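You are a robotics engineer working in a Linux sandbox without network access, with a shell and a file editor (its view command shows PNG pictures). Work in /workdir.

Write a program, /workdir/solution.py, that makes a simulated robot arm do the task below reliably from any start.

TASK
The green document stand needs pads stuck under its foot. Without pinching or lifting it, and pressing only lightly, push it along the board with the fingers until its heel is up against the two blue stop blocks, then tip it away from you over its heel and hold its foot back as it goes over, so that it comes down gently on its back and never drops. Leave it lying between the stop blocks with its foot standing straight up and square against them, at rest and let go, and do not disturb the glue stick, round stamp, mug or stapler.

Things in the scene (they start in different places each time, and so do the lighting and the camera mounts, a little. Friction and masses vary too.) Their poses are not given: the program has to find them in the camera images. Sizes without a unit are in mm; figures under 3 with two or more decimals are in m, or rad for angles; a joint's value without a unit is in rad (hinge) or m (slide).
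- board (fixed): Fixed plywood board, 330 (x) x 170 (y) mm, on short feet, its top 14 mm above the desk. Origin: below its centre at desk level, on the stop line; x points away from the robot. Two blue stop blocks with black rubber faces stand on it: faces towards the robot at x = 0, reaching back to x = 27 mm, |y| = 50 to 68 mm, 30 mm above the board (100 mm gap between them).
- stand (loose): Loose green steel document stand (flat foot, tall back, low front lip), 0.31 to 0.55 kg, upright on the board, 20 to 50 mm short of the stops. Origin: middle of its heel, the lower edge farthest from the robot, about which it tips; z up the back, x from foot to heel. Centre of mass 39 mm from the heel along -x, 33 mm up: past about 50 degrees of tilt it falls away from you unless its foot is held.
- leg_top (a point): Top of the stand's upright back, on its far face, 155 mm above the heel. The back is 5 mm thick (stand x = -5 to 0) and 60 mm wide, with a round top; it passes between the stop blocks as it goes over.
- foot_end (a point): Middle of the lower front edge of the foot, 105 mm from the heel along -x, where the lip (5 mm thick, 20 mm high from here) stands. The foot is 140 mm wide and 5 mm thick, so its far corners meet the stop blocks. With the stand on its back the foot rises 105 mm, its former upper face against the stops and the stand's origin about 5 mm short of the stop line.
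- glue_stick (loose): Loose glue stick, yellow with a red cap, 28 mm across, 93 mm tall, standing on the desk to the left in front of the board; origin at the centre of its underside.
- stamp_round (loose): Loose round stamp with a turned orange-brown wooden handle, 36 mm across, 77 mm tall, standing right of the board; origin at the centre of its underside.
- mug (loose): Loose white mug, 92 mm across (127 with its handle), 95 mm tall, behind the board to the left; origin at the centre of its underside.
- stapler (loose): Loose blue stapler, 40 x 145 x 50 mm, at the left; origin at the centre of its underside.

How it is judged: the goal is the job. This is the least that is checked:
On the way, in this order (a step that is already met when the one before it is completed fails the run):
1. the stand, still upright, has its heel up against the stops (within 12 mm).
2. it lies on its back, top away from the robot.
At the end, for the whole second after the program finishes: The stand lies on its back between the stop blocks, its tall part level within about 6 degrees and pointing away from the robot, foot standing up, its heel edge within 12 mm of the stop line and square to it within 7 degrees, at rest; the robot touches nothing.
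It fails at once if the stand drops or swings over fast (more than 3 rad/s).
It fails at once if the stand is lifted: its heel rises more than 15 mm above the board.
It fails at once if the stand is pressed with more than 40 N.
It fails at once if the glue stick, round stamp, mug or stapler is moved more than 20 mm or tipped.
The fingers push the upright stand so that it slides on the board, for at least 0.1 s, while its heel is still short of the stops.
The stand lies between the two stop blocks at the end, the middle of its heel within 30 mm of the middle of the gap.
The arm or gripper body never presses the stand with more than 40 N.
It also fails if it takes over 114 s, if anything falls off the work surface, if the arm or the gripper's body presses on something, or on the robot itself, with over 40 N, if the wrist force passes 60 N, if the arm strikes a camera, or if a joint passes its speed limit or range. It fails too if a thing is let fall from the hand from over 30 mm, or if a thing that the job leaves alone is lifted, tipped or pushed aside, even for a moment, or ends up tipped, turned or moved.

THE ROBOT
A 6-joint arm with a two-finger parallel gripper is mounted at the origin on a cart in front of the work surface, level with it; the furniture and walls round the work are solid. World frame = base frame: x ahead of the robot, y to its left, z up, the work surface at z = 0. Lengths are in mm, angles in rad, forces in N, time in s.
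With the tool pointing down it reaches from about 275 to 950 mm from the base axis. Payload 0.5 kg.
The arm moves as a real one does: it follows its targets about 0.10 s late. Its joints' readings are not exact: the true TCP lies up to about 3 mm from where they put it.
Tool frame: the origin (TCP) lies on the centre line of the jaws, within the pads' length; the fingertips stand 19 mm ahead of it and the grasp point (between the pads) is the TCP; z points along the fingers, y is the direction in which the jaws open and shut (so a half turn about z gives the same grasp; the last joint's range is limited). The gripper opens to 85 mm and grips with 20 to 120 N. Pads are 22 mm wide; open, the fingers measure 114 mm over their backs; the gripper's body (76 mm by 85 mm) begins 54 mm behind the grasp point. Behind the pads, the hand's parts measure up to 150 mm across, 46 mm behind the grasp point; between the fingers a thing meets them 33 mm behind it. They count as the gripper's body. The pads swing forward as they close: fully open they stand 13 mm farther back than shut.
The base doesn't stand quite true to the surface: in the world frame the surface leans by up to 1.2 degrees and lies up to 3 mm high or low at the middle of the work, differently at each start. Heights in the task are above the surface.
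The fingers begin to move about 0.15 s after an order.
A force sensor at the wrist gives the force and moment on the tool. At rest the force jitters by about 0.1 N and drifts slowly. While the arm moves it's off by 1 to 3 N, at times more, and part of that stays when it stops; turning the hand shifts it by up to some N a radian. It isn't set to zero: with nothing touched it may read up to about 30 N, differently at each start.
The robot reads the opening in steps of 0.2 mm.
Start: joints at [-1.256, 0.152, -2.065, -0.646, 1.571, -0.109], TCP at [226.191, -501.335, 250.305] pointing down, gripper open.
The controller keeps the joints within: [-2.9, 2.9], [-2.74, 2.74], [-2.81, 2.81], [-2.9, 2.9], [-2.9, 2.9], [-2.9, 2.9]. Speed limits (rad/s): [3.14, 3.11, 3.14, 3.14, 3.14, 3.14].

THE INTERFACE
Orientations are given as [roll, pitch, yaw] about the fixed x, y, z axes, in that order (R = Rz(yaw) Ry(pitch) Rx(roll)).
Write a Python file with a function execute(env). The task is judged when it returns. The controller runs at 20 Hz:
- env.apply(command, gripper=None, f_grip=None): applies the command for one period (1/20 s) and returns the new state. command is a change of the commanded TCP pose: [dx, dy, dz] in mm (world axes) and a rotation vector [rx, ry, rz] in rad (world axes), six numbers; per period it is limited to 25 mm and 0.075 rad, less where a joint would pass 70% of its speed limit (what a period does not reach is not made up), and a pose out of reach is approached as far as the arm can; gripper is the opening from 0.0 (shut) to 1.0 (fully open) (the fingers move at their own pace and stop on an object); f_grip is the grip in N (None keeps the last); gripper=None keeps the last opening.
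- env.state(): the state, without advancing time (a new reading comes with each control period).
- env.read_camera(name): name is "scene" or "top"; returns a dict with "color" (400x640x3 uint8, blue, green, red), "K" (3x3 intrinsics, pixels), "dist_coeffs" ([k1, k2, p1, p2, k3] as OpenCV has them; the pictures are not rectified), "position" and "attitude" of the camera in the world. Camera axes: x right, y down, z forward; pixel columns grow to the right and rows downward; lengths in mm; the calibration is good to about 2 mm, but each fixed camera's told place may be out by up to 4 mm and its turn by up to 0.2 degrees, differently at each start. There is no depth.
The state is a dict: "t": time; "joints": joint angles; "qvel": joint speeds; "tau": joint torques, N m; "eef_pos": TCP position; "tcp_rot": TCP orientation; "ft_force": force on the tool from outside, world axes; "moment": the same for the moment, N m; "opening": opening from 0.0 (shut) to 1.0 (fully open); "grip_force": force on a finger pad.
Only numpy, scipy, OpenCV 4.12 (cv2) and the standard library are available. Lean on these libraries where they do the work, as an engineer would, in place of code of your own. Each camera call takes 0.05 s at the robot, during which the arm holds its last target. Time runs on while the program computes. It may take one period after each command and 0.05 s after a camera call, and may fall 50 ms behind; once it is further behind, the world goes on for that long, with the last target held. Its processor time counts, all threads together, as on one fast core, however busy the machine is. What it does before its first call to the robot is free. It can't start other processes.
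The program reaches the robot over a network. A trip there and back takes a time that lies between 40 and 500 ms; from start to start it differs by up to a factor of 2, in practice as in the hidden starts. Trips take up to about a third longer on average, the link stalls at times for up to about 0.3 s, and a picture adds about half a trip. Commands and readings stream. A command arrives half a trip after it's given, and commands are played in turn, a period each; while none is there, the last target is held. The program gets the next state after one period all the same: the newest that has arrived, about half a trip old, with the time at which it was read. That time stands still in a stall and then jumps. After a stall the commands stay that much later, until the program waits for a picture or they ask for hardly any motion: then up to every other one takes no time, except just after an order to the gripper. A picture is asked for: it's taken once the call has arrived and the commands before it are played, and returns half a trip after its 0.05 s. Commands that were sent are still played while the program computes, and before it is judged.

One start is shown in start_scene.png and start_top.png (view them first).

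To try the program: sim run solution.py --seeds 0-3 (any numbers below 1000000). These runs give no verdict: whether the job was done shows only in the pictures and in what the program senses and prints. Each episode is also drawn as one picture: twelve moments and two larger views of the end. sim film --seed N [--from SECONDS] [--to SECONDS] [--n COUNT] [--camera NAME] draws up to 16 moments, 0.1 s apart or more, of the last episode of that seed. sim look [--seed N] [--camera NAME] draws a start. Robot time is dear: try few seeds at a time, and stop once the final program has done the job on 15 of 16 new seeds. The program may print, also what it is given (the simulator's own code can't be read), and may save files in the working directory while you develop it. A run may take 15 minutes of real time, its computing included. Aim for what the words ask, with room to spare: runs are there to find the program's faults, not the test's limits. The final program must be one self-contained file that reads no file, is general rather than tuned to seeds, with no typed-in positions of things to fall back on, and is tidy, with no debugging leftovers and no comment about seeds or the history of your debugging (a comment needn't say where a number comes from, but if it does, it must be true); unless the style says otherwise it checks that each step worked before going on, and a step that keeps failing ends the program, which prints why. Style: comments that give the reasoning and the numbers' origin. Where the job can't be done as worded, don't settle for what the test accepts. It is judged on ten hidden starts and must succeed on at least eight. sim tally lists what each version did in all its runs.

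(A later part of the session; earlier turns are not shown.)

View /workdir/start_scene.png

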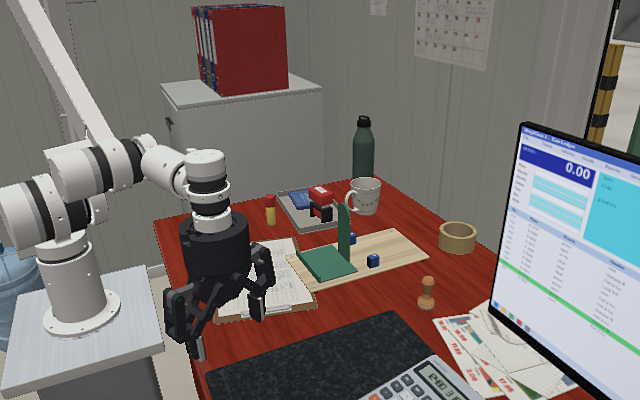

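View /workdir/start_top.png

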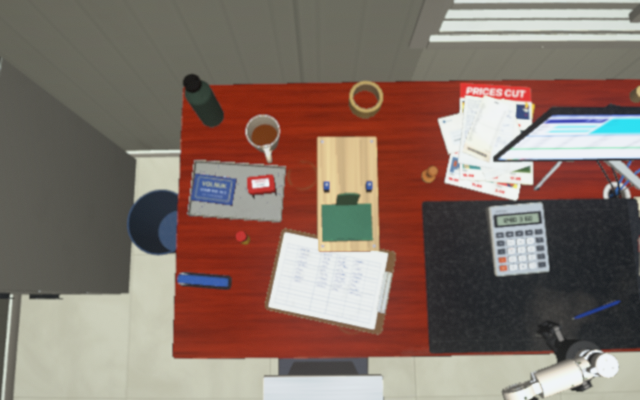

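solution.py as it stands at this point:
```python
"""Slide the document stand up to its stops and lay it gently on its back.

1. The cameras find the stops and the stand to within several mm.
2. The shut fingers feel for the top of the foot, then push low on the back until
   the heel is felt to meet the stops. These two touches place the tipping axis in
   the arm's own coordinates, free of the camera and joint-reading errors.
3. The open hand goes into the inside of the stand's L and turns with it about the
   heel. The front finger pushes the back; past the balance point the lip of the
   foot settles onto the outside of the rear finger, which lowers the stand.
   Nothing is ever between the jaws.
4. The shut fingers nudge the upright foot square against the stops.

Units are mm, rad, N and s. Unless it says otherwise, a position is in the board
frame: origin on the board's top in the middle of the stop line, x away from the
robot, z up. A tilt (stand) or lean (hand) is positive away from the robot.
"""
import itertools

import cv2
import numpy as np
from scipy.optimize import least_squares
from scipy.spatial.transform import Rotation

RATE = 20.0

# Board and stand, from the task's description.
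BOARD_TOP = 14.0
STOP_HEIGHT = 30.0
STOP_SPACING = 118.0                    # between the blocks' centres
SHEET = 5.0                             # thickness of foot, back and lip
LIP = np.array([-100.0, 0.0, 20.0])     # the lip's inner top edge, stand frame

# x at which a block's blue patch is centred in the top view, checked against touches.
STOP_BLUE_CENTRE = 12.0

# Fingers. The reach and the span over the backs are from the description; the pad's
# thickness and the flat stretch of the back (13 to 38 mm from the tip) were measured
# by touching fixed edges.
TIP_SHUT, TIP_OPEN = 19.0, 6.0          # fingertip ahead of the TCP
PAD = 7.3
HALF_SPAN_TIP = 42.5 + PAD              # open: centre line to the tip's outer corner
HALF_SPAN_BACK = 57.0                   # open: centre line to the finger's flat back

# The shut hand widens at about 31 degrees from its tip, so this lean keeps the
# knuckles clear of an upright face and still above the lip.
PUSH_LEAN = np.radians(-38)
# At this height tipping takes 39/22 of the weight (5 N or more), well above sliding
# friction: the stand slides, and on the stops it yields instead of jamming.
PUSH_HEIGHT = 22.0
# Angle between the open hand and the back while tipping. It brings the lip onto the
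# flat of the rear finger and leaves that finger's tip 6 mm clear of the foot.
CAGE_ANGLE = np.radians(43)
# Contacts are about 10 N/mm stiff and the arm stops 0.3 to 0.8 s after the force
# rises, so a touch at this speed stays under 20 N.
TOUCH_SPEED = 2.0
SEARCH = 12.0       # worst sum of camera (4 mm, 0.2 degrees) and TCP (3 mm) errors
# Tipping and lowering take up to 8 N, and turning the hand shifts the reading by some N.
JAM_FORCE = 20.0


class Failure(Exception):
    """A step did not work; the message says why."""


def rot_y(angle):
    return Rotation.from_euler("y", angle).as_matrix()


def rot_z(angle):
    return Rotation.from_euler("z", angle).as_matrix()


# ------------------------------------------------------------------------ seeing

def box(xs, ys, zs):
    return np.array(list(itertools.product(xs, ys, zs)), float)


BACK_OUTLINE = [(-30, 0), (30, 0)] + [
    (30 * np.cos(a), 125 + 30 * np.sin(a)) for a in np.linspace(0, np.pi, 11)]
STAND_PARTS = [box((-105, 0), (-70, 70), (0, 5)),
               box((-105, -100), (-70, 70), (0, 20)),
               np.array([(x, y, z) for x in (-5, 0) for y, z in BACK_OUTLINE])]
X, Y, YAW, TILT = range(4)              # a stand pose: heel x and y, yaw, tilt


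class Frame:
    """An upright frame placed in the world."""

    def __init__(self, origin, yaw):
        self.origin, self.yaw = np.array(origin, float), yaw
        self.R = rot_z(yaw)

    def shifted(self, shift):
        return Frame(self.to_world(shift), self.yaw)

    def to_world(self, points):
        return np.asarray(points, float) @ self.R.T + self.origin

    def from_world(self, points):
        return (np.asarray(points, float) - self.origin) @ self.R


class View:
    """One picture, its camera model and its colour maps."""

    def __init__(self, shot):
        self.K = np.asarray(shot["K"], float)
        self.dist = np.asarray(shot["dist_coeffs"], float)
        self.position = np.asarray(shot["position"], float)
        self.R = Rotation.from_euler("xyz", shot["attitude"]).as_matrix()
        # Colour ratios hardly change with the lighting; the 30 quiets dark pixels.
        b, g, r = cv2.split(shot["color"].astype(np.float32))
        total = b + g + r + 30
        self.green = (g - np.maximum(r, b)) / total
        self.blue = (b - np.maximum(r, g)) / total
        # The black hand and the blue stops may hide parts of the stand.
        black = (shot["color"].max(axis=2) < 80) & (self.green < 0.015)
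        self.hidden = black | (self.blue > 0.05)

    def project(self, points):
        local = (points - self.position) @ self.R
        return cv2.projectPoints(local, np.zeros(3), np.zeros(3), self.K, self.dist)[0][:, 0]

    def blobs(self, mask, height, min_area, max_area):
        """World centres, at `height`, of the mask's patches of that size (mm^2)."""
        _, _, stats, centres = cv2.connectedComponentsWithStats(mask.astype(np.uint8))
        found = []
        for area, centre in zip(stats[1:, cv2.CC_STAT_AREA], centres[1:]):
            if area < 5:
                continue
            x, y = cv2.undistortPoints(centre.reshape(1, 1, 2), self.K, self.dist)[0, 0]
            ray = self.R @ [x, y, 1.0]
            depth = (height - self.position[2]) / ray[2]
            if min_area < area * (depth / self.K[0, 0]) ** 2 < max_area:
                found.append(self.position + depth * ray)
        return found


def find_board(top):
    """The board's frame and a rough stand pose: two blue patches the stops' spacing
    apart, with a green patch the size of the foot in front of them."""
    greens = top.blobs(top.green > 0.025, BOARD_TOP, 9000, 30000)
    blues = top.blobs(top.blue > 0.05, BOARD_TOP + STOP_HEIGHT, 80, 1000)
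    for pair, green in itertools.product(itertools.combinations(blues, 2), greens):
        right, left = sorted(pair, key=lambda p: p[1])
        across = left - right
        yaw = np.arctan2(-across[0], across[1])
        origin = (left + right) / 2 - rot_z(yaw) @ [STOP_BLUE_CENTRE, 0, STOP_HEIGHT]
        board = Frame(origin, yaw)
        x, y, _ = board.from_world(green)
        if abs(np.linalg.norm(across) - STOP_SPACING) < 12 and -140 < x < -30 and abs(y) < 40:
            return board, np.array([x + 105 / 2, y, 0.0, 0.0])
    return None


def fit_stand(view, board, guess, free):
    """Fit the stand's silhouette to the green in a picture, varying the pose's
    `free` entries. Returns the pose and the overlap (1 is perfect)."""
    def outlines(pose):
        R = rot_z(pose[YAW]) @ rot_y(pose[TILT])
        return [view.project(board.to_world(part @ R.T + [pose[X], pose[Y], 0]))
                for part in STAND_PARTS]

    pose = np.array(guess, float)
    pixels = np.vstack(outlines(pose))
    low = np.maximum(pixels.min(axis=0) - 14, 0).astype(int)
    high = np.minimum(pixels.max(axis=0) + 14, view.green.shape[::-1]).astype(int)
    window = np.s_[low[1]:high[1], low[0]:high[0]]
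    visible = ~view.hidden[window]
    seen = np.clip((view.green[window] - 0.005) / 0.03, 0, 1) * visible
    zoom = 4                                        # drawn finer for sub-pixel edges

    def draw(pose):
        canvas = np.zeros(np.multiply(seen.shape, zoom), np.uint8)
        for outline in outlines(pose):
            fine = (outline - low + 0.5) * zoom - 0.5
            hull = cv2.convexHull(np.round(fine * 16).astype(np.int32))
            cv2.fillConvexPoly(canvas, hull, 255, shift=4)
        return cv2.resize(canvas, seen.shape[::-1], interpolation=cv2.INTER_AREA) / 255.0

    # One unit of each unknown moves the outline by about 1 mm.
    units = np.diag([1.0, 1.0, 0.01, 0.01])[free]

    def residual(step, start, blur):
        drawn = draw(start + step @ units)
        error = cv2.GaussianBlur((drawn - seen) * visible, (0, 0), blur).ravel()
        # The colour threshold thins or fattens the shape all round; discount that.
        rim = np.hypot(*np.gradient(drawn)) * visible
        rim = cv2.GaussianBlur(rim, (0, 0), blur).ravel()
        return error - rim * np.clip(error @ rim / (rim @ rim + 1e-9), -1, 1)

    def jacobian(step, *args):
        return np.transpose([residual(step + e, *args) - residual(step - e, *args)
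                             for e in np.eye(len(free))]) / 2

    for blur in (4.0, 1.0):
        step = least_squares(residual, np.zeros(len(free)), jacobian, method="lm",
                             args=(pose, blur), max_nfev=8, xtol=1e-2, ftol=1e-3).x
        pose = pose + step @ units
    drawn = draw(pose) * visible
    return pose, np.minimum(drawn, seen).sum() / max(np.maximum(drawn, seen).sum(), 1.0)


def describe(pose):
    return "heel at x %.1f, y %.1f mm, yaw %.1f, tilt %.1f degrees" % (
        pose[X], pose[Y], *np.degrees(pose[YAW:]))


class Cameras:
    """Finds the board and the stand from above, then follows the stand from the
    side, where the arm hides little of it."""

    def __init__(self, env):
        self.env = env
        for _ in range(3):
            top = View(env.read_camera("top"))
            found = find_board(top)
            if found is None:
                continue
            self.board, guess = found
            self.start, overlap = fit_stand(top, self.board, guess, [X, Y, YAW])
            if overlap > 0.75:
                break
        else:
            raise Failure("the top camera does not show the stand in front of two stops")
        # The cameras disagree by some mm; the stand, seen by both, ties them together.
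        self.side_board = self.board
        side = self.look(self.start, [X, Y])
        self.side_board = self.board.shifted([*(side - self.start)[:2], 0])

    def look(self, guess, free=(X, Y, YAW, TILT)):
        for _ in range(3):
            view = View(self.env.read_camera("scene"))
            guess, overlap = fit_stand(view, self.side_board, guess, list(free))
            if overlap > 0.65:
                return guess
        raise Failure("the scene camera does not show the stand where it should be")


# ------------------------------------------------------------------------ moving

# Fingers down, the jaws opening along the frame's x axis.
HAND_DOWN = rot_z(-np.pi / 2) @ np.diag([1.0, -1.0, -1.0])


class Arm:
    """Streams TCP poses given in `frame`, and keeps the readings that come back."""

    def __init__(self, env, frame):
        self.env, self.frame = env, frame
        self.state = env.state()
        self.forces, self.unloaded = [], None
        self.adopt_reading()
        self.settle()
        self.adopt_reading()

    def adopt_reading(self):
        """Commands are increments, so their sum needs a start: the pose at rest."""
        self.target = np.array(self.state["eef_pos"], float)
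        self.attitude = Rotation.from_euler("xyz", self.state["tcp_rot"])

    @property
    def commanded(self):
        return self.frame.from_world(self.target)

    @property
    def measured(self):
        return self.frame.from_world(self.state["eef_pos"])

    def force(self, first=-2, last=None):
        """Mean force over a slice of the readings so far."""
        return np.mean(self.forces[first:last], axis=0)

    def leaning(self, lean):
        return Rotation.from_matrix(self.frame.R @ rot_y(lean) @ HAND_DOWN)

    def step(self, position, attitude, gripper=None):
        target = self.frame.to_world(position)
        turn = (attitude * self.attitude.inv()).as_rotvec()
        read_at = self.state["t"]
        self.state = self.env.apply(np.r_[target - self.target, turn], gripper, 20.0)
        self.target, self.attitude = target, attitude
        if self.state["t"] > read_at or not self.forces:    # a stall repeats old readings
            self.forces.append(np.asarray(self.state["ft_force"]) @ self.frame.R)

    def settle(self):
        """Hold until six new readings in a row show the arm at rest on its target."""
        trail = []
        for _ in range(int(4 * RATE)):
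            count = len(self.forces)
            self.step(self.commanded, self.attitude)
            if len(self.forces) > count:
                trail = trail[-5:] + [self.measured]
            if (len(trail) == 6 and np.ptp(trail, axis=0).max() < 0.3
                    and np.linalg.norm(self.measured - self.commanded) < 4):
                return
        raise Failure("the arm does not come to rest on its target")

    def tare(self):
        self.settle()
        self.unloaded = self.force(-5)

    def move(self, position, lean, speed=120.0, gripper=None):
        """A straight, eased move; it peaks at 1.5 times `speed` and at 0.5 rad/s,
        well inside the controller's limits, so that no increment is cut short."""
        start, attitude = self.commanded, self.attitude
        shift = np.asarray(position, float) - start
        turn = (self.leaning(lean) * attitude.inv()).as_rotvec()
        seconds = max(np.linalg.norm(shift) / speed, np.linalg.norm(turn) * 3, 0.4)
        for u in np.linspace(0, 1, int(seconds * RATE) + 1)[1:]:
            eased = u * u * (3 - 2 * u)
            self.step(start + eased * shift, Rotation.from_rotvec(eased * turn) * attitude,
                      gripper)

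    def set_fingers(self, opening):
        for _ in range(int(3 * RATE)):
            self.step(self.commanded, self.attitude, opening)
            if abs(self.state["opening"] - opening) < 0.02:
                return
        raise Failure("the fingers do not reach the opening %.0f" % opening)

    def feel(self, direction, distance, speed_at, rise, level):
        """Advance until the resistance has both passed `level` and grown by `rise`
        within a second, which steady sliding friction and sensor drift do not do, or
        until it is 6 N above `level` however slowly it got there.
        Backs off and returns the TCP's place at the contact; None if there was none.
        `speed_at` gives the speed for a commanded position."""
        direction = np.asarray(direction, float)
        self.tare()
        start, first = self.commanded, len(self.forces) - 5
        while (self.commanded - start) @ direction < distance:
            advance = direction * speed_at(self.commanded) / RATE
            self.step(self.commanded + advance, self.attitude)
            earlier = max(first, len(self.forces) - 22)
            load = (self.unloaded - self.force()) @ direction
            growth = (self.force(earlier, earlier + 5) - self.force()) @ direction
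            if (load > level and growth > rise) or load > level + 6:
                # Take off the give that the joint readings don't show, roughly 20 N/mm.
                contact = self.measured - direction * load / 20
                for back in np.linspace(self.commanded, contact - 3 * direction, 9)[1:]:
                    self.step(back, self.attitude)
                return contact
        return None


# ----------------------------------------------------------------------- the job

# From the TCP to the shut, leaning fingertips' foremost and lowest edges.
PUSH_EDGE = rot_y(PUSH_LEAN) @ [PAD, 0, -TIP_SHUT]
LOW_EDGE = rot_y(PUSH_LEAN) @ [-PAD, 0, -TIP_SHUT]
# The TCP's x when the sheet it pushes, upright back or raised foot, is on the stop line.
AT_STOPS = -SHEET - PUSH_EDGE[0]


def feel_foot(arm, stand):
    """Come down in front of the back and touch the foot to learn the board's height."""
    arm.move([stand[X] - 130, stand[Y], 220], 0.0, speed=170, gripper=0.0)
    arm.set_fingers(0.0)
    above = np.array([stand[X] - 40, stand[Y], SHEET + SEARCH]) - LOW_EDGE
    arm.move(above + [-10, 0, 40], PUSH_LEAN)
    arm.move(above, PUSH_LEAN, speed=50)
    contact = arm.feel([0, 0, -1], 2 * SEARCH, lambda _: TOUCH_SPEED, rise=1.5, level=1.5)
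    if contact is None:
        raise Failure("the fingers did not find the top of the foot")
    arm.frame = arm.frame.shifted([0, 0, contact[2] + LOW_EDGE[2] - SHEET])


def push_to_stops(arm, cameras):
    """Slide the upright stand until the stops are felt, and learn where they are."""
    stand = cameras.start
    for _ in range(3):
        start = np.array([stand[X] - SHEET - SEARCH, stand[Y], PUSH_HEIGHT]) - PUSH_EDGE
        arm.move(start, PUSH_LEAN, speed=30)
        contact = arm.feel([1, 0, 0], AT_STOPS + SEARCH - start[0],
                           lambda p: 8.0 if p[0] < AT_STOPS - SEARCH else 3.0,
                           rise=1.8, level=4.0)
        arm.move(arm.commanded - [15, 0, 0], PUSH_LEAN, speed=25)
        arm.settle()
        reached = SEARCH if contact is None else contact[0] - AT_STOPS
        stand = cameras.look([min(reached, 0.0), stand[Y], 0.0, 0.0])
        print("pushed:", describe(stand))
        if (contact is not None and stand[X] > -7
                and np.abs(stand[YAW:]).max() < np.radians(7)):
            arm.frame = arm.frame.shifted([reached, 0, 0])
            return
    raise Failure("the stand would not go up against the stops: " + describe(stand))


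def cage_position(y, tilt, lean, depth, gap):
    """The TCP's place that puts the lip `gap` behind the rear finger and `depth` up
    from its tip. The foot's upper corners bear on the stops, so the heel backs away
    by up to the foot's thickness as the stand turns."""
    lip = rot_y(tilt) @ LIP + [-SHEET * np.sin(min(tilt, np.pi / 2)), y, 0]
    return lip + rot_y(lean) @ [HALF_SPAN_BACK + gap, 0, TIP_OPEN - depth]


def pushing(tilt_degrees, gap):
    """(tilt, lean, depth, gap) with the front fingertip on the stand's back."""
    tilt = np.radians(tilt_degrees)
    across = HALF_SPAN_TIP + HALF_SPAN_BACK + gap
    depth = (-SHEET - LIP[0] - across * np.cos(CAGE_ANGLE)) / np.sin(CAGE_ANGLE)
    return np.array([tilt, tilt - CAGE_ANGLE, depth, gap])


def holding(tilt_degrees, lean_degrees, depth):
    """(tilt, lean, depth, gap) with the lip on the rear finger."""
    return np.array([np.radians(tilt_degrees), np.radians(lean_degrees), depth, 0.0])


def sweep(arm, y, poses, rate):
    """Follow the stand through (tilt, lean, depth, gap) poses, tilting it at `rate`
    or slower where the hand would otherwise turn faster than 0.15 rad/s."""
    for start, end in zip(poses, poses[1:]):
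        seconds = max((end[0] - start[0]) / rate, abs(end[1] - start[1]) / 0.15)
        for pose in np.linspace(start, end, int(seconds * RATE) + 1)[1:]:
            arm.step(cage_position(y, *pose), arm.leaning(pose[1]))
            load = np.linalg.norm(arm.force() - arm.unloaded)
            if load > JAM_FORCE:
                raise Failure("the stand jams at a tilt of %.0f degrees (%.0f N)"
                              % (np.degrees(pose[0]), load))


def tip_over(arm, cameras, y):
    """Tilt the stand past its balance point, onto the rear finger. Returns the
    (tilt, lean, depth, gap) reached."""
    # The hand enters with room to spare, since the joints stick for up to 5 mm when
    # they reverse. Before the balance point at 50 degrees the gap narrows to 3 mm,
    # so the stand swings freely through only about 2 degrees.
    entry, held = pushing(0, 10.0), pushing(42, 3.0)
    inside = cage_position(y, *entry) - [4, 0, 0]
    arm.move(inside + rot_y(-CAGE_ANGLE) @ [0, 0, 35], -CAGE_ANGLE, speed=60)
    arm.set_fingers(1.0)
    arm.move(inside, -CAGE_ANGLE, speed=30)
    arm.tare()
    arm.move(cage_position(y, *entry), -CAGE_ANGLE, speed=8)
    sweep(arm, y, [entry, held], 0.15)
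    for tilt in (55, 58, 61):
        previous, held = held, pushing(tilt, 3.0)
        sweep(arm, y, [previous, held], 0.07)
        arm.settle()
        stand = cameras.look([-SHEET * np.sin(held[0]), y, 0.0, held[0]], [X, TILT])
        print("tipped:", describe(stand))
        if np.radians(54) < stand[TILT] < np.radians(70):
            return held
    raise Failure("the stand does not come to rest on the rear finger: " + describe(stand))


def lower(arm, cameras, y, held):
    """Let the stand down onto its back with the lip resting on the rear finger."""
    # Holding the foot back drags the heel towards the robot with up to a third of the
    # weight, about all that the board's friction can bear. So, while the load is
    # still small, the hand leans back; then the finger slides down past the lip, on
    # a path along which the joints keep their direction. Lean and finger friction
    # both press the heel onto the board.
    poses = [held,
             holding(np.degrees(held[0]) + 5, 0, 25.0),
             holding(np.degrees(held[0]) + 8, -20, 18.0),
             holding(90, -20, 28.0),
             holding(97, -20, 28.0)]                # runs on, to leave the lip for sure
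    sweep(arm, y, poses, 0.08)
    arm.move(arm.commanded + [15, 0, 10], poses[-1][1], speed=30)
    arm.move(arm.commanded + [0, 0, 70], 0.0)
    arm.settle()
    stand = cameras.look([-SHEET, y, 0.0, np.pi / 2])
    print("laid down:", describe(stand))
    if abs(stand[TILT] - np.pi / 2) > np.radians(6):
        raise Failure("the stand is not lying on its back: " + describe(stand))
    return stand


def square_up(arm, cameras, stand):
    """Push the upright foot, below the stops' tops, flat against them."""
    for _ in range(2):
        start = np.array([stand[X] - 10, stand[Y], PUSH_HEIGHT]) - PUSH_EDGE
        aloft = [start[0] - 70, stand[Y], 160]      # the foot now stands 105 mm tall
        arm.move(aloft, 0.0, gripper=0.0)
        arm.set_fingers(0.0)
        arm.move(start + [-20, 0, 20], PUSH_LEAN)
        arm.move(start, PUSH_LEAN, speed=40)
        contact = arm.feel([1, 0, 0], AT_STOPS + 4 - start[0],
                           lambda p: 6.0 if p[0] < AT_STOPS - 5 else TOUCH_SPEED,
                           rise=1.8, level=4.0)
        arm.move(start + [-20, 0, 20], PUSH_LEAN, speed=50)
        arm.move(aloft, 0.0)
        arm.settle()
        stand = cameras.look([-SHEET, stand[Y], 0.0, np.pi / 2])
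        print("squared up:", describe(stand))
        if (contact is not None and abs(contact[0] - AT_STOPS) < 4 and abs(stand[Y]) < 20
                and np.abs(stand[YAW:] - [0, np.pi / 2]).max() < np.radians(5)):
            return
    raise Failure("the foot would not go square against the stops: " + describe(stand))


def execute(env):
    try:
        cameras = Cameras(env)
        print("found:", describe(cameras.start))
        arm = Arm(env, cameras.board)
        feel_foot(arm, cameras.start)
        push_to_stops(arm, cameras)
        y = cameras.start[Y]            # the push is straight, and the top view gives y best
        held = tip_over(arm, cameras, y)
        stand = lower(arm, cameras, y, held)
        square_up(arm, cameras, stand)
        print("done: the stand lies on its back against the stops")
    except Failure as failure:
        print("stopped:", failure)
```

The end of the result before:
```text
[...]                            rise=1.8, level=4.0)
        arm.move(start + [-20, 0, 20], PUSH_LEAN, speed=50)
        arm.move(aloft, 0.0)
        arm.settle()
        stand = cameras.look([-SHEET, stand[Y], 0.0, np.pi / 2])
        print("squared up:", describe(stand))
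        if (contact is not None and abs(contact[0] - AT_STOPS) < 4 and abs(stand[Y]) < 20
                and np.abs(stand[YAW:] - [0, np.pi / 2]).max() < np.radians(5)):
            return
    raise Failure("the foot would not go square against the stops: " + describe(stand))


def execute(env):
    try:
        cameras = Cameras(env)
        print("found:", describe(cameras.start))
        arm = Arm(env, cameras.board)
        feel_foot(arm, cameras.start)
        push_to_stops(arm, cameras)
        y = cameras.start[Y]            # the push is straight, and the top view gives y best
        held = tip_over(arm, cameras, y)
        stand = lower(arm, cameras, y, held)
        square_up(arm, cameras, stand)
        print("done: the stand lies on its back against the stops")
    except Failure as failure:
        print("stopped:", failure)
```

```bash
cd /workdir; python3 - <<'E'
import pickle,numpy as np
np.set_printoptions(precision=2,suppress=True)
for n in ('6654_-1069','6390_-1139'):
    log,sh,E=pickle.load(open('/workdir/data/r%s.pkl'%n,'rb'))
    I=[i for i,l in enumerate(log) if 'push_to_stops' in l['fn'] and 'feel' in l['fn']]
    f0=np.mean([log[i]['f'] for i in I[:10]],0)
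    for l in log[I[-1]-14:I[-1]+16]: print('%.2f cmd %.2f'%(l['t'],l['cmd'][0]),l['pos'][[0,2]],(l['f']-f0)[[0,2]],l['fn'][0])
    I=[i for i,l in enumerate(log) if 'feel_foot' in l['fn'] and 'feel' in l['fn']]
    F=np.array([log[i]['f'][2] for i in I]); print('z noise',np.abs(F[8:-14]-F[3:8].mean()).max())
E
```

```text
22.53 cmd -21.15 [-22.45  32.72] [-1.94  1.65] feel
22.59 cmd -21.00 [-22.36  32.71] [-2.07  1.88] feel
22.64 cmd -20.85 [-22.22  32.71] [-2.12  1.65] feel
22.68 cmd -20.70 [-22.11  32.72] [-1.93  1.55] feel
22.71 cmd -20.55 [-22.02  32.73] [-2.24  1.83] feel
22.78 cmd -20.40 [-21.9   32.71] [-3.9   2.49] feel
22.83 cmd -20.25 [-21.87  32.69] [-4.6   3.18] feel
22.89 cmd -20.86 [-21.79  32.71] [-5.98  3.94] feel
22.93 cmd -21.46 [-21.77  32.7 ] [-6.98  4.32] feel
22.99 cmd -22.06 [-21.71  32.7 ] [-7.81  4.79] feel
23.04 cmd -22.67 [-21.66  32.68] [-8.24  5.24] feel
23.09 cmd -23.27 [-21.57  32.71] [-8.66  5.43] feel
23.13 cmd -23.87 [-21.49  32.71] [-8.8   5.66] feel
23.19 cmd -24.47 [-21.35  32.74] [-9.4   5.72] feel
23.24 cmd -25.08 [-21.24  32.74] [-9.6   5.94] feel
23.29 cmd -25.37 [-21.21  32.74] [-9.29  5.77] move
23.34 cmd -26.19 [-21.22  32.75] [-9.67  5.87] move
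23.39 cmd -27.42 [-21.23  32.73] [-9.7   5.78] move
23.44 cmd -28.97 [-21.22  32.74] [-9.59  5.76] move
23.49 cmd -30.72 [-21.21  32.78] [-9.63  5.49] move
23.53 cmd -32.58 [-21.31  32.77] [-7.98  3.94] move
23.57 cmd -34.43 [-21.53  32.76] [-7.95  3.98] move
23.63 cmd -36.19 [-22.    32.73] [-1.47  1.14] move
23.69 cmd -37.73 [-22.28  32.79] [-0.42  0.19] move
23.73 cmd -38.97 [-22.66  32.83] [0.08 0.37] move
23.79 cmd -39.78 [-24.2   32.55] [0.51 0.42] move
23.81 cmd -40.08 [-24.71  32.45] [ 0.75 -0.01] move
23.89 cmd -40.08 [-27.92  31.67] [0.19 0.15] settle
23.94 cmd -40.08 [-30.12  31.16] [1.01 0.21] settle
23.99 cmd -40.08 [-32.34  30.7 ] [-0.03  0.05] settle
z noise 0.3888965663516286
28.77 cmd -17.34 [-18.53  32.75] [-1.71  1.73] feel
28.84 cmd -17.19 [-18.36  32.75] [-1.87  1.59] feel
28.88 cmd -17.04 [-18.25  32.75] [-1.79  1.65] feel
28.92 cmd -16.89 [-18.13  32.75] [-2.01  1.46] feel
29.00 cmd -16.74 [-17.94  32.74] [-3.59  2.55] feel
29.02 cmd -16.59 [-17.93  32.75] [-3.86  2.79] feel
29.08 cmd -16.44 [-17.89  32.73] [-4.94  3.56] feel
29.14 cmd -17.02 [-17.8   32.74] [-6.26  4.31] feel
29.20 cmd -17.60 [-17.73  32.74] [-7.01  4.54] feel
29.23 cmd -18.19 [-17.69  32.74] [-7.15  4.74] feel
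29.28 cmd -18.77 [-17.58  32.75] [-7.55  5.15] feel
29.35 cmd -19.35 [-17.43  32.77] [-7.93  5.41] feel
29.40 cmd -19.93 [-17.31  32.79] [-8.3   5.83] feel
29.43 cmd -20.51 [-17.25  32.8 ] [-8.28  5.71] feel
29.47 cmd -21.10 [-17.24  32.81] [-8.23  5.57] feel
29.54 cmd -21.39 [-17.25  32.81] [-8.07  5.58] move
29.60 cmd -22.21 [-17.24  32.82] [-8.39  5.62] move
29.64 cmd -23.44 [-17.25  32.79] [-8.31  5.55] move
29.68 cmd -24.98 [-17.25  32.81] [-8.3   5.52] move
29.74 cmd -26.74 [-17.39  32.81] [-6.81  3.97] move
29.79 cmd -28.60 [-17.79  32.78] [-6.48  3.34] move
29.84 cmd -30.45 [-18.06  32.7 ] [-1.11  0.54] move
29.90 cmd -32.21 [-18.39  32.71] [0.61 0.38] move
29.95 cmd -33.75 [-19.17  32.74] [0.5  0.78] move
30.00 cmd -34.98 [-20.56  32.51] [0.15 0.45] move
30.04 cmd -35.80 [-22.13  32.2 ] [0.64 0.61] move
30.09 cmd -36.10 [-24.3  31.8] [0.18 0.28] move
30.14 cmd -36.10 [-26.58  31.42] [0.3  0.39] settle
30.20 cmd -36.10 [-29.23  31.05] [-0.24  0.22] settle
30.25 cmd -36.10 [-31.35  30.77] [-0.3   0.54] settle
z noise 0.4531404721667593
```

```bash
cd /workdir; python3 - <<'E'
s=open('solution.py').read()
def rep(a,b):
    global s
    assert s.count(a)==1,a
    s=s.replace(a,b)
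rep("rise=1.5, level=1.5","rise=2.2, level=2.2")
rep("PUSH_LEAN, speed=25)","PUSH_LEAN, speed=15)")
rep("about 31 degrees","about 30 degrees")
rep("which the joints keep their direction. Lean and finger friction\n    # both press","which the pitch joints keep their direction. Lean and finger\n    # friction both press")
open('solution.py','w').write(s)
E
sim run solution.py --seeds 100-103
```

```text
seed 100: ran (68.69 s)
  peaks (forces smoothed over 0.04 s; joint_speed as a share of its limit): {'wrist_N': 9.79, 'joint_speed': 0.37}
  printed:
    found: heel at x -22.6, y 1.0 mm, yaw 3.6, tilt 0.0 degrees
    pushed: heel at x -1.1, y 0.6 mm, yaw 0.4, tilt 1.0 degrees
    tipped: heel at x -4.4, y 1.0 mm, yaw 0.0, tilt 58.3 degrees
    laid down: heel at x -5.6, y 0.2 mm, yaw -0.5, tilt 90.5 degrees
    squared up: heel at x -5.6, y 0.2 mm, yaw -0.4, tilt 90.5 degrees
    done: the stand lies on its back against the stops
seed 101: ran (70.23 s, 0.14 s of it while the program computed)
  peaks (forces smoothed over 0.04 s; joint_speed as a share of its limit): {'wrist_N': 9.76, 'joint_speed': 0.37}
  printed:
    found: heel at x -42.0, y 5.8 mm, yaw -0.8, tilt 0.0 degrees
    pushed: heel at x 2.2, y 8.6 mm, yaw 0.4, tilt -1.1 degrees
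    tipped: heel at x -2.5, y 5.8 mm, yaw 0.0, tilt 57.8 degrees
    laid down: heel at x -3.2, y 7.7 mm, yaw -0.4, tilt 88.8 degrees
    squared up: heel at x -3.1, y 7.9 mm, yaw -0.5, tilt 88.8 degrees
    done: the stand lies on its back against the stops
seed 102: ran (68.08 s, 0.17 s of it while the program computed)
  peaks (forces smoothed over 0.04 s; joint_speed as a share of its limit): {'wrist_N': 10.75, 'joint_speed': 0.39}
  printed:
    found: heel at x -31.2, y -0.5 mm, yaw 0.7, tilt 0.0 degrees
    pushed: heel at x -1.5, y -2.1 mm, yaw -0.2, tilt 0.6 degrees
    tipped: heel at x -5.3, y -0.5 mm, yaw 0.0, tilt 58.7 degrees
    laid down: heel at x -5.6, y -1.2 mm, yaw -0.3, tilt 89.9 degrees
    squared up: heel at x -5.8, y -1.2 mm, yaw -0.3, tilt 90.0 degrees
    done: the stand lies on its back against the stops
seed 103: ran (70.17 s, 0.07 s of it while the program computed)
  peaks (forces smoothed over 0.04 s; joint_speed as a share of its limit): {'wrist_N': 12.6, 'joint_speed': 0.35}
  printed:
    found: heel at x -25.4, y -6.7 mm, yaw 1.9, tilt 0.0 degrees
    pushed: heel at x 0.9, y -6.1 mm, yaw 1.3, tilt -0.2 degrees
    tipped: heel at x -2.8, y -6.7 mm, yaw 0.0, tilt 57.8 degrees
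    laid down: heel at x -3.8, y -7.0 mm, yaw 0.0, tilt 89.3 degrees
    squared up: heel at x -3.8, y -7.0 mm, yaw 0.0, tilt 89.3 degrees
    done: the stand lies on its back against the stops
seed 100 drawn, picture: /workdir/pics/film_12_100.png
seed 101 drawn, picture: /workdir/pics/film_12_101.png
seed 102 drawn, picture: /workdir/pics/film_12_102.png
seed 103 drawn, picture: /workdir/pics/film_12_103.png
4 run
```

View /workdir/pics/film_12_101.png

```bash
cd /workdir; sim run solution.py --seeds 104-109
```

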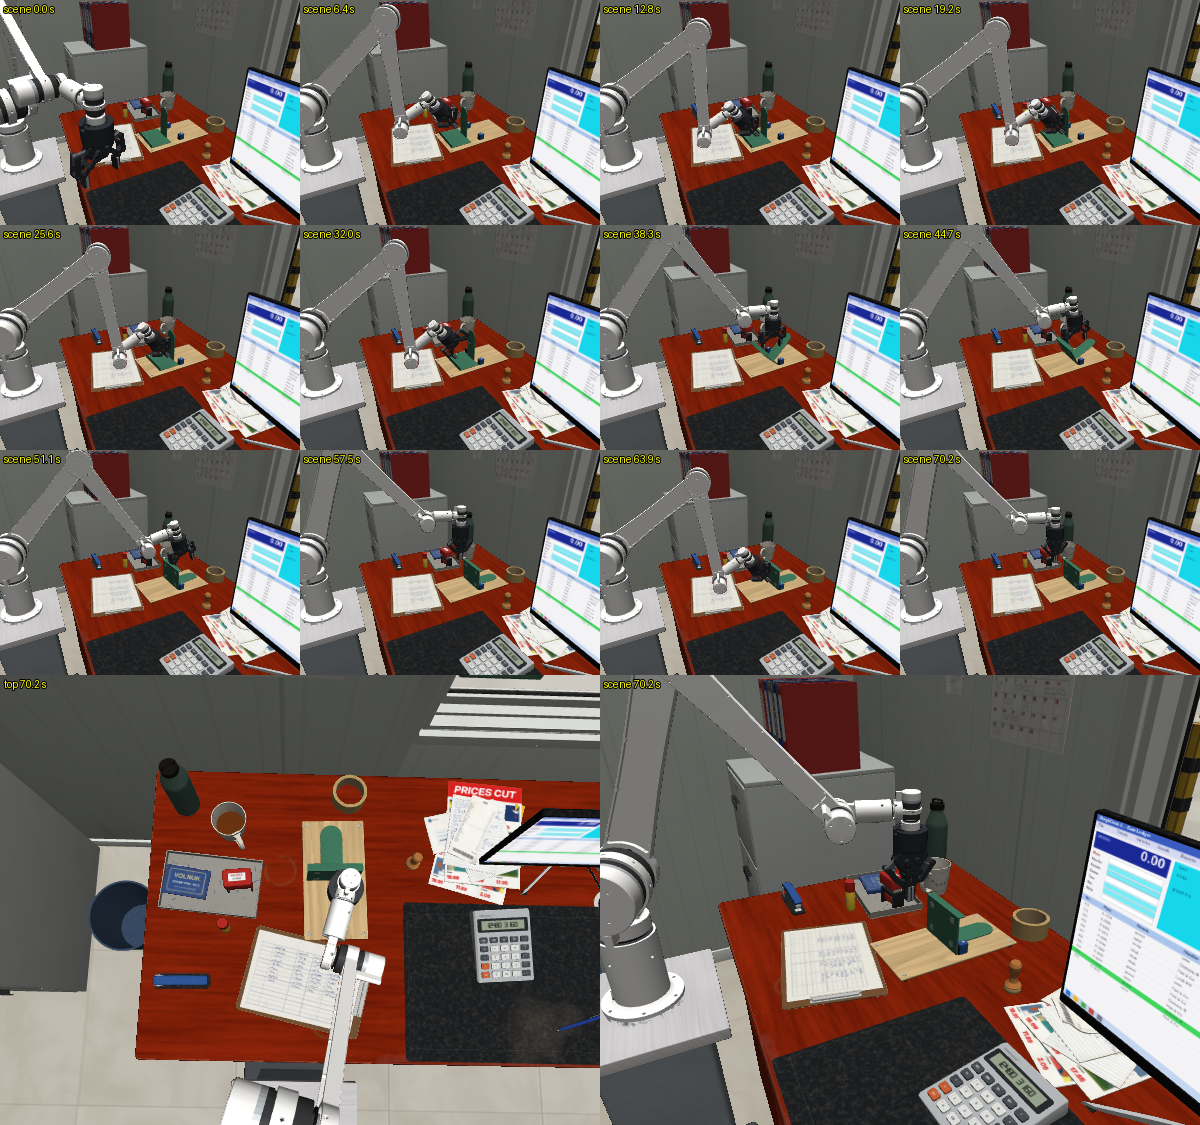

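```text
seed 104: ran (72.85 s, 0.06 s of it while the program computed)
  peaks (forces smoothed over 0.04 s; joint_speed as a share of its limit): {'wrist_N': 10.15, 'joint_speed': 0.39}
  printed:
    found: heel at x -38.4, y 3.3 mm, yaw -1.1, tilt 0.0 degrees
    pushed: heel at x -1.0, y 2.6 mm, yaw 0.4, tilt 0.9 degrees
    tipped: heel at x -6.7, y 3.3 mm, yaw 0.0, tilt 59.6 degrees
    laid down: heel at x -6.4, y 1.8 mm, yaw -0.3, tilt 90.5 degrees
    squared up: heel at x -6.4, y 1.9 mm, yaw -0.3, tilt 90.5 degrees
    done: the stand lies on its back against the stops
seed 105: ran (66.48 s)
  peaks (forces smoothed over 0.04 s; joint_speed as a share of its limit): {'wrist_N': 10.66, 'joint_speed': 0.38}
  printed:
    found: heel at x -37.8, y -3.8 mm, yaw 0.0, tilt 0.0 degrees
    pushed: heel at x -0.2, y -4.9 mm, yaw -0.7, tilt 1.2 degrees
    tipped: heel at x -2.3, y -3.8 mm, yaw 0.0, tilt 58.0 degrees
    laid down: heel at x -3.6, y -3.1 mm, yaw -0.9, tilt 90.6 degrees
    squared up: heel at x -3.7, y -3.3 mm, yaw -0.9, tilt 90.5 degrees
    done: the stand lies on its back against the stops
seed 106: ran (67.53 s, 0.08 s of it while the program computed)
  peaks (forces smoothed over 0.04 s; joint_speed as a share of its limit): {'wrist_N': 10.0, 'joint_speed': 0.35}
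  printed:
    found: heel at x -22.4, y -6.5 mm, yaw -3.1, tilt 0.0 degrees
    pushed: heel at x 1.0, y -6.0 mm, yaw 0.5, tilt -0.3 degrees
    tipped: heel at x -1.8, y -6.5 mm, yaw 0.0, tilt 57.5 degrees
    laid down: heel at x -3.0, y -4.8 mm, yaw -0.0, tilt 89.1 degrees
    squared up: heel at x -2.9, y -4.6 mm, yaw -0.0, tilt 89.1 degrees
    done: the stand lies on its back against the stops
seed 107: ran (70.81 s, 0.06 s of it while the program computed)
  peaks (forces smoothed over 0.04 s; joint_speed as a share of its limit): {'wrist_N': 9.72, 'joint_speed': 0.36}
  printed:
    found: heel at x -35.7, y -6.3 mm, yaw 4.5, tilt 0.0 degrees
    pushed: heel at x -0.3, y -7.1 mm, yaw 0.0, tilt 0.4 degrees
    tipped: heel at x -4.9, y -6.3 mm, yaw 0.0, tilt 59.0 degrees
    laid down: heel at x -5.8, y -8.0 mm, yaw -0.6, tilt 90.2 degrees
    squared up: heel at x -5.8, y -7.9 mm, yaw -0.7, tilt 90.2 degrees
    done: the stand lies on its back against the stops
seed 108: ran (67.13 s)
  peaks (forces smoothed over 0.04 s; joint_speed as a share of its limit): {'wrist_N': 9.2, 'joint_speed': 0.38}
  printed:
    found: heel at x -43.8, y -6.7 mm, yaw 3.9, tilt 0.0 degrees
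    pushed: heel at x 0.5, y -5.4 mm, yaw 0.3, tilt -0.4 degrees
    tipped: heel at x -2.8, y -6.7 mm, yaw 0.0, tilt 57.8 degrees
    laid down: heel at x -3.7, y -4.8 mm, yaw -0.3, tilt 89.1 degrees
    squared up: heel at x -3.6, y -4.8 mm, yaw -0.3, tilt 89.0 degrees
    done: the stand lies on its back against the stops
seed 109: ran (64.48 s, 0.05 s of it while the program computed)
  peaks (forces smoothed over 0.04 s; joint_speed as a share of its limit): {'wrist_N': 9.55, 'joint_speed': 0.38}
  printed:
    found: heel at x -33.8, y -3.8 mm, yaw 0.1, tilt 0.0 degrees
    pushed: heel at x 0.5, y -1.5 mm, yaw -0.3, tilt -0.3 degrees
    tipped: heel at x -3.3, y -3.8 mm, yaw 0.0, tilt 58.0 degrees
    laid down: heel at x -3.8, y -1.1 mm, yaw -1.4, tilt 89.5 degrees
    squared up: heel at x -3.7, y -1.3 mm, yaw -1.4, tilt 89.5 degrees
    done: the stand lies on its back against the stops
seed 104 drawn, picture: /workdir/pics/film_18_104.png
seed 105 drawn, picture: /workdir/pics/film_18_105.png
seed 106 drawn, picture: /workdir/pics/film_18_106.png
seed 107 drawn, picture: /workdir/pics/film_18_107.png
seed 108 drawn, picture: /workdir/pics/film_18_108.png
seed 109 drawn, picture: /workdir/pics/film_18_109.png
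6 run
```

```bash
cd /workdir; sim run solution.py --seeds 110-115; sim tally
```

```bash
cd /workdir; a=$(sim film --seed 101 --from 38.3 --to 39.8 --n 16 | awk '{print $2}'); b=$(sim film --seed 101 --from 48.5 --to 51.5 --n 16| awk '{print $2}'); python3 - $a $b <<'E'
import cv2,sys,numpy as np
rows=[]
for f in sys.argv[1:]:
    im=cv2.imread(f); T=[]; prev=None; out=[]
    for i in range(16):
        t=im[i//4*225:i//4*225+225,i%4*300:i%4*300+300]; c=cv2.resize(t[85:150,145:215],None,fx=3,fy=3,interpolation=cv2.INTER_CUBIC); c[:12,:80]=t[:12,:80]; T.append(c)
        b,g,r=cv2.split(t[100:150,150:210].astype(float)); m=np.clip(((g-np.maximum(r,b))/(b+g+r+30)-.01)/.03,0,1); out.append(round((m*np.arange(60)).sum()/m.sum(),2))
    print(out); rows+=[np.hstack(T[:8]),np.hstack(T[8:])]
cv2.imwrite('pics/a.png',np.vstack(rows))
E
```

View /workdir/pics/a.png

```text
seed 110: ran (73.18 s, 0.05 s of it while the program computed)
  peaks (forces smoothed over 0.04 s; joint_speed as a share of its limit): {'wrist_N': 11.66, 'joint_speed': 0.38}
  printed:
    found: heel at x -43.7, y 4.6 mm, yaw 2.1, tilt 0.0 degrees
    pushed: heel at x 1.9, y 7.0 mm, yaw -0.1, tilt -1.0 degrees
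    tipped: heel at x -2.6, y 4.6 mm, yaw 0.0, tilt 57.8 degrees
    laid down: heel at x -3.1, y 6.6 mm, yaw -0.0, tilt 88.8 degrees
    squared up: heel at x -3.1, y 6.6 mm, yaw -0.1, tilt 88.8 degrees
    done: the stand lies on its back against the stops
seed 111: ran (67.16 s)
  peaks (forces smoothed over 0.04 s; joint_speed as a share of its limit): {'wrist_N': 10.94, 'joint_speed': 0.36}
  printed:
    found: heel at x -28.1, y -6.4 mm, yaw 4.3, tilt 0.0 degrees
    pushed: heel at x 0.7, y -6.1 mm, yaw 0.5, tilt 0.1 degrees
    tipped: heel at x -2.2, y -6.4 mm, yaw 0.0, tilt 57.7 degrees
    laid down: heel at x -3.5, y -5.9 mm, yaw -0.5, tilt 90.0 degrees
    squared up: heel at x -3.5, y -6.0 mm, yaw -0.5, tilt 90.0 degrees
    done: the stand lies on its back against the stops
seed 112: ran (72.56 s)
  peaks (forces smoothed over 0.04 s; joint_speed as a share of its limit): {'wrist_N': 10.62, 'joint_speed': 0.41}
  printed:
    found: heel at x -48.7, y 0.2 mm, yaw -2.3, tilt 0.0 degrees
    pushed: heel at x 0.6, y 3.5 mm, yaw 0.7, tilt -0.7 degrees
    tipped: heel at x -4.3, y 0.2 mm, yaw 0.0, tilt 58.0 degrees
    laid down: heel at x -4.6, y 1.0 mm, yaw -0.5, tilt 89.0 degrees
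    squared up: heel at x -4.7, y 1.0 mm, yaw -0.5, tilt 89.0 degrees
    done: the stand lies on its back against the stops
seed 113: ran (67.15 s)
  peaks (forces smoothed over 0.04 s; joint_speed as a share of its limit): {'wrist_N': 10.96, 'joint_speed': 0.37}
  printed:
    found: heel at x -37.5, y 5.5 mm, yaw -2.8, tilt 0.0 degrees
    pushed: heel at x -0.7, y 5.3 mm, yaw -0.1, tilt 0.2 degrees
    tipped: heel at x -4.3, y 5.5 mm, yaw 0.0, tilt 57.8 degrees
    laid down: heel at x -5.2, y 6.2 mm, yaw 0.1, tilt 90.0 degrees
    squared up: heel at x -5.3, y 6.1 mm, yaw 0.1, tilt 90.0 degrees
    done: the stand lies on its back against the stops
seed 114: ran (69.89 s)
  peaks (forces smoothed over 0.04 s; joint_speed as a share of its limit): {'wrist_N': 10.05, 'joint_speed': 0.35}
  printed:
    found: heel at x -33.4, y 1.6 mm, yaw 0.2, tilt 0.0 degrees
    pushed: heel at x -0.4, y 2.3 mm, yaw 1.0, tilt -0.0 degrees
    tipped: heel at x -2.7, y 1.6 mm, yaw 0.0, tilt 57.9 degrees
    laid down: heel at x -4.1, y 1.9 mm, yaw -0.5, tilt 89.4 degrees
    squared up: heel at x -4.1, y 2.0 mm, yaw -0.6, tilt 89.4 degrees
    done: the stand lies on its back against the stops
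seed 115: ran (72.28 s)
  peaks (forces smoothed over 0.04 s; joint_speed as a share of its limit): {'wrist_N': 10.03, 'joint_speed': 0.37}
  printed:
    found: heel at x -49.3, y -5.5 mm, yaw -0.9, tilt 0.0 degrees
    pushed: heel at x -0.7, y -5.4 mm, yaw 0.5, tilt 0.5 degrees
    tipped: heel at x -4.3, y -5.5 mm, yaw 0.0, tilt 58.0 degrees
    laid down: heel at x -5.4, y -5.3 mm, yaw -0.7, tilt 90.2 degrees
    squared up: heel at x -5.3, y -5.2 mm, yaw -0.7, tilt 90.2 degrees
    done: the stand lies on its back against the stops
seed 110 drawn, picture: /workdir/pics/film_24_110.png
seed 111 drawn, picture: /workdir/pics/film_24_111.png
seed 112 drawn, picture: /workdir/pics/film_24_112.png
seed 113 drawn, picture: /workdir/pics/film_24_113.png
seed 114 drawn, picture: /workdir/pics/film_24_114.png
seed 115 drawn, picture: /workdir/pics/film_24_115.png
6 run
version 1, dev/probe.py: 2 runs, on seeds 0-1; peak wrist force 0 N, highest fall 0 mm, largest shift of a thing to be left alone 0 mm
version 2, dev/run1.py: 1 runs, on seeds 0; peak wrist force 16 N, highest fall 0 mm, largest shift of a thing to be left alone 0 mm
version 3, dev/logged.py: 1 runs, on seeds 0; peak wrist force 12 N, highest fall 0 mm, largest shift of a thing to be left alone 0 mm
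version 4, dev/e2.py: 1 runs, on seeds 1; peak wrist force 19 N, highest fall 0 mm, largest shift of a thing to be left alone 0 mm
version 5, dev/logged.py: 3 runs, on seeds 0,2-3; peak wrist force 13 N, highest fall 0 mm, largest shift of a thing to be left alone 0 mm
version 6, solution.py as it stands: 16 runs, on seeds 100-115; peak wrist force 13 N, highest fall 0 mm, largest shift of a thing to be left alone 0 mm
```

```text
[np.float64(23.14), np.float64(23.17), np.float64(23.47), np.float64(23.6), np.float64(23.53), np.float64(23.72), np.float64(23.82), np.float64(23.9), np.float64(23.85), np.float64(24.09), np.float64(24.22), np.float64(24.26), np.float64(24.27), np.float64(24.44), np.float64(24.28), np.float64(24.21)]
[np.float64(25.14), np.float64(25.15), np.float64(25.17), np.float64(25.13), np.float64(25.18), np.float64(25.13), np.float64(25.26), np.float64(25.21), np.float64(25.24), np.float64(25.25), np.float64(25.23), np.float64(25.32), np.float64(25.42), np.float64(25.31), np.float64(25.45), np.float64(25.5)]
```

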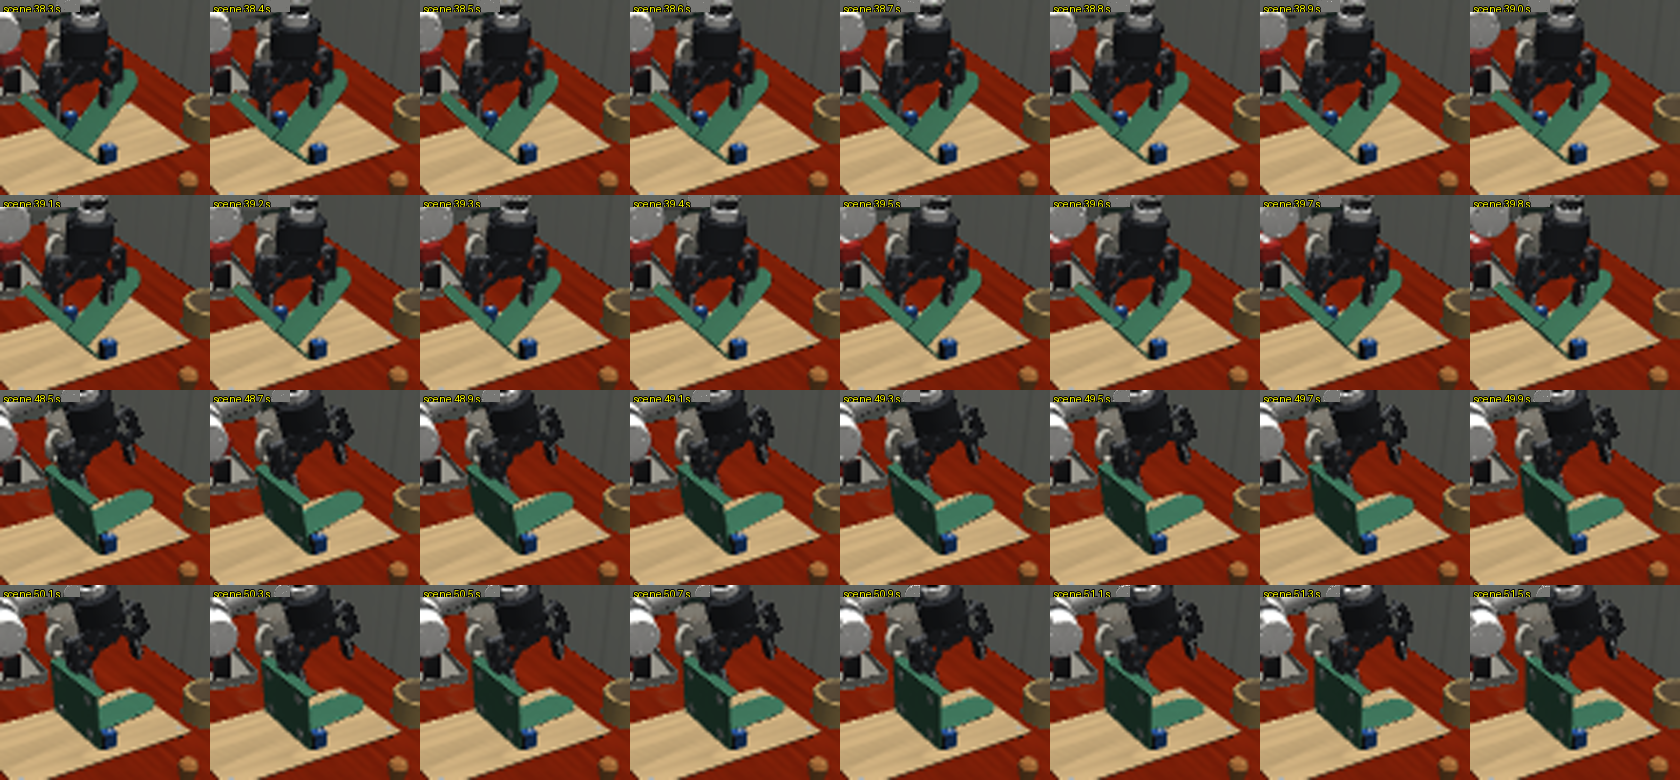

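```bash
cd /workdir; a=$(sim film --seed 101 --from 39.8 --to 41.3 --n 16 | awk '{print $2}'); b=$(sim film --seed 101 --from 51.3 --to 52.8 --n 16| awk '{print $2}'); python3 - $a $b <<'E'
import cv2,sys,numpy as np,glob
rows=[]
for f in sys.argv[1:]:
    im=cv2.imread(f); T=[]
    for i in range(16):
        t=im[i//4*225:i//4*225+225,i%4*300:i%4*300+300]; c=cv2.resize(t[85:150,145:215],None,fx=3,fy=3,interpolation=cv2.INTER_CUBIC); c[:12,:80]=t[:12,:80]; T.append(c)
    rows+=[np.hstack(T[:8]),np.hstack(T[8:])]
T=[cv2.resize(cv2.imread(glob.glob('pics/film_*_%d.png'%s)[0])[825:1035,840:1050],(210,210)) for s in range(100,116)]
rows+=[np.hstack(T[:8]),np.hstack(T[8:])]
cv2.imwrite('pics/a.png',np.vstack(rows))
E
grep -n -i -E "seed|pickle|open\(|debug" solution.py; awk 'length>96' solution.py
```

View /workdir/pics/a.png

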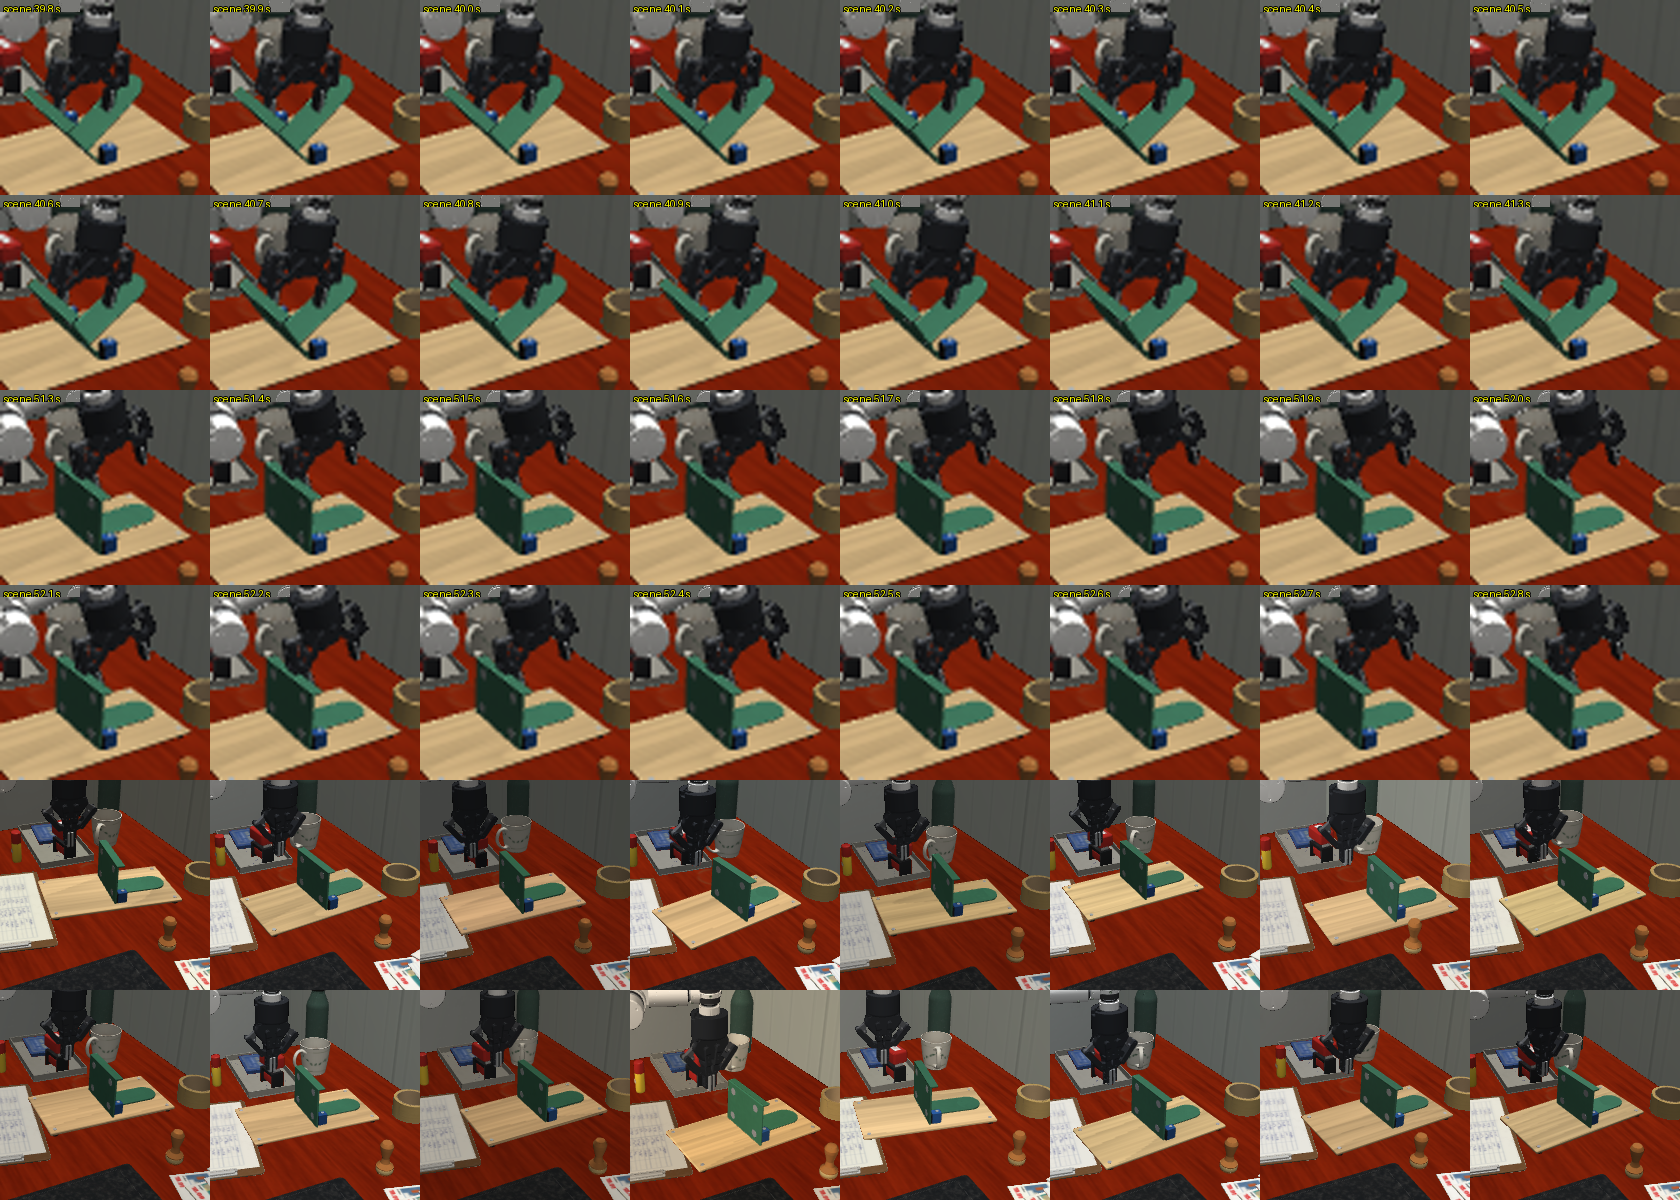

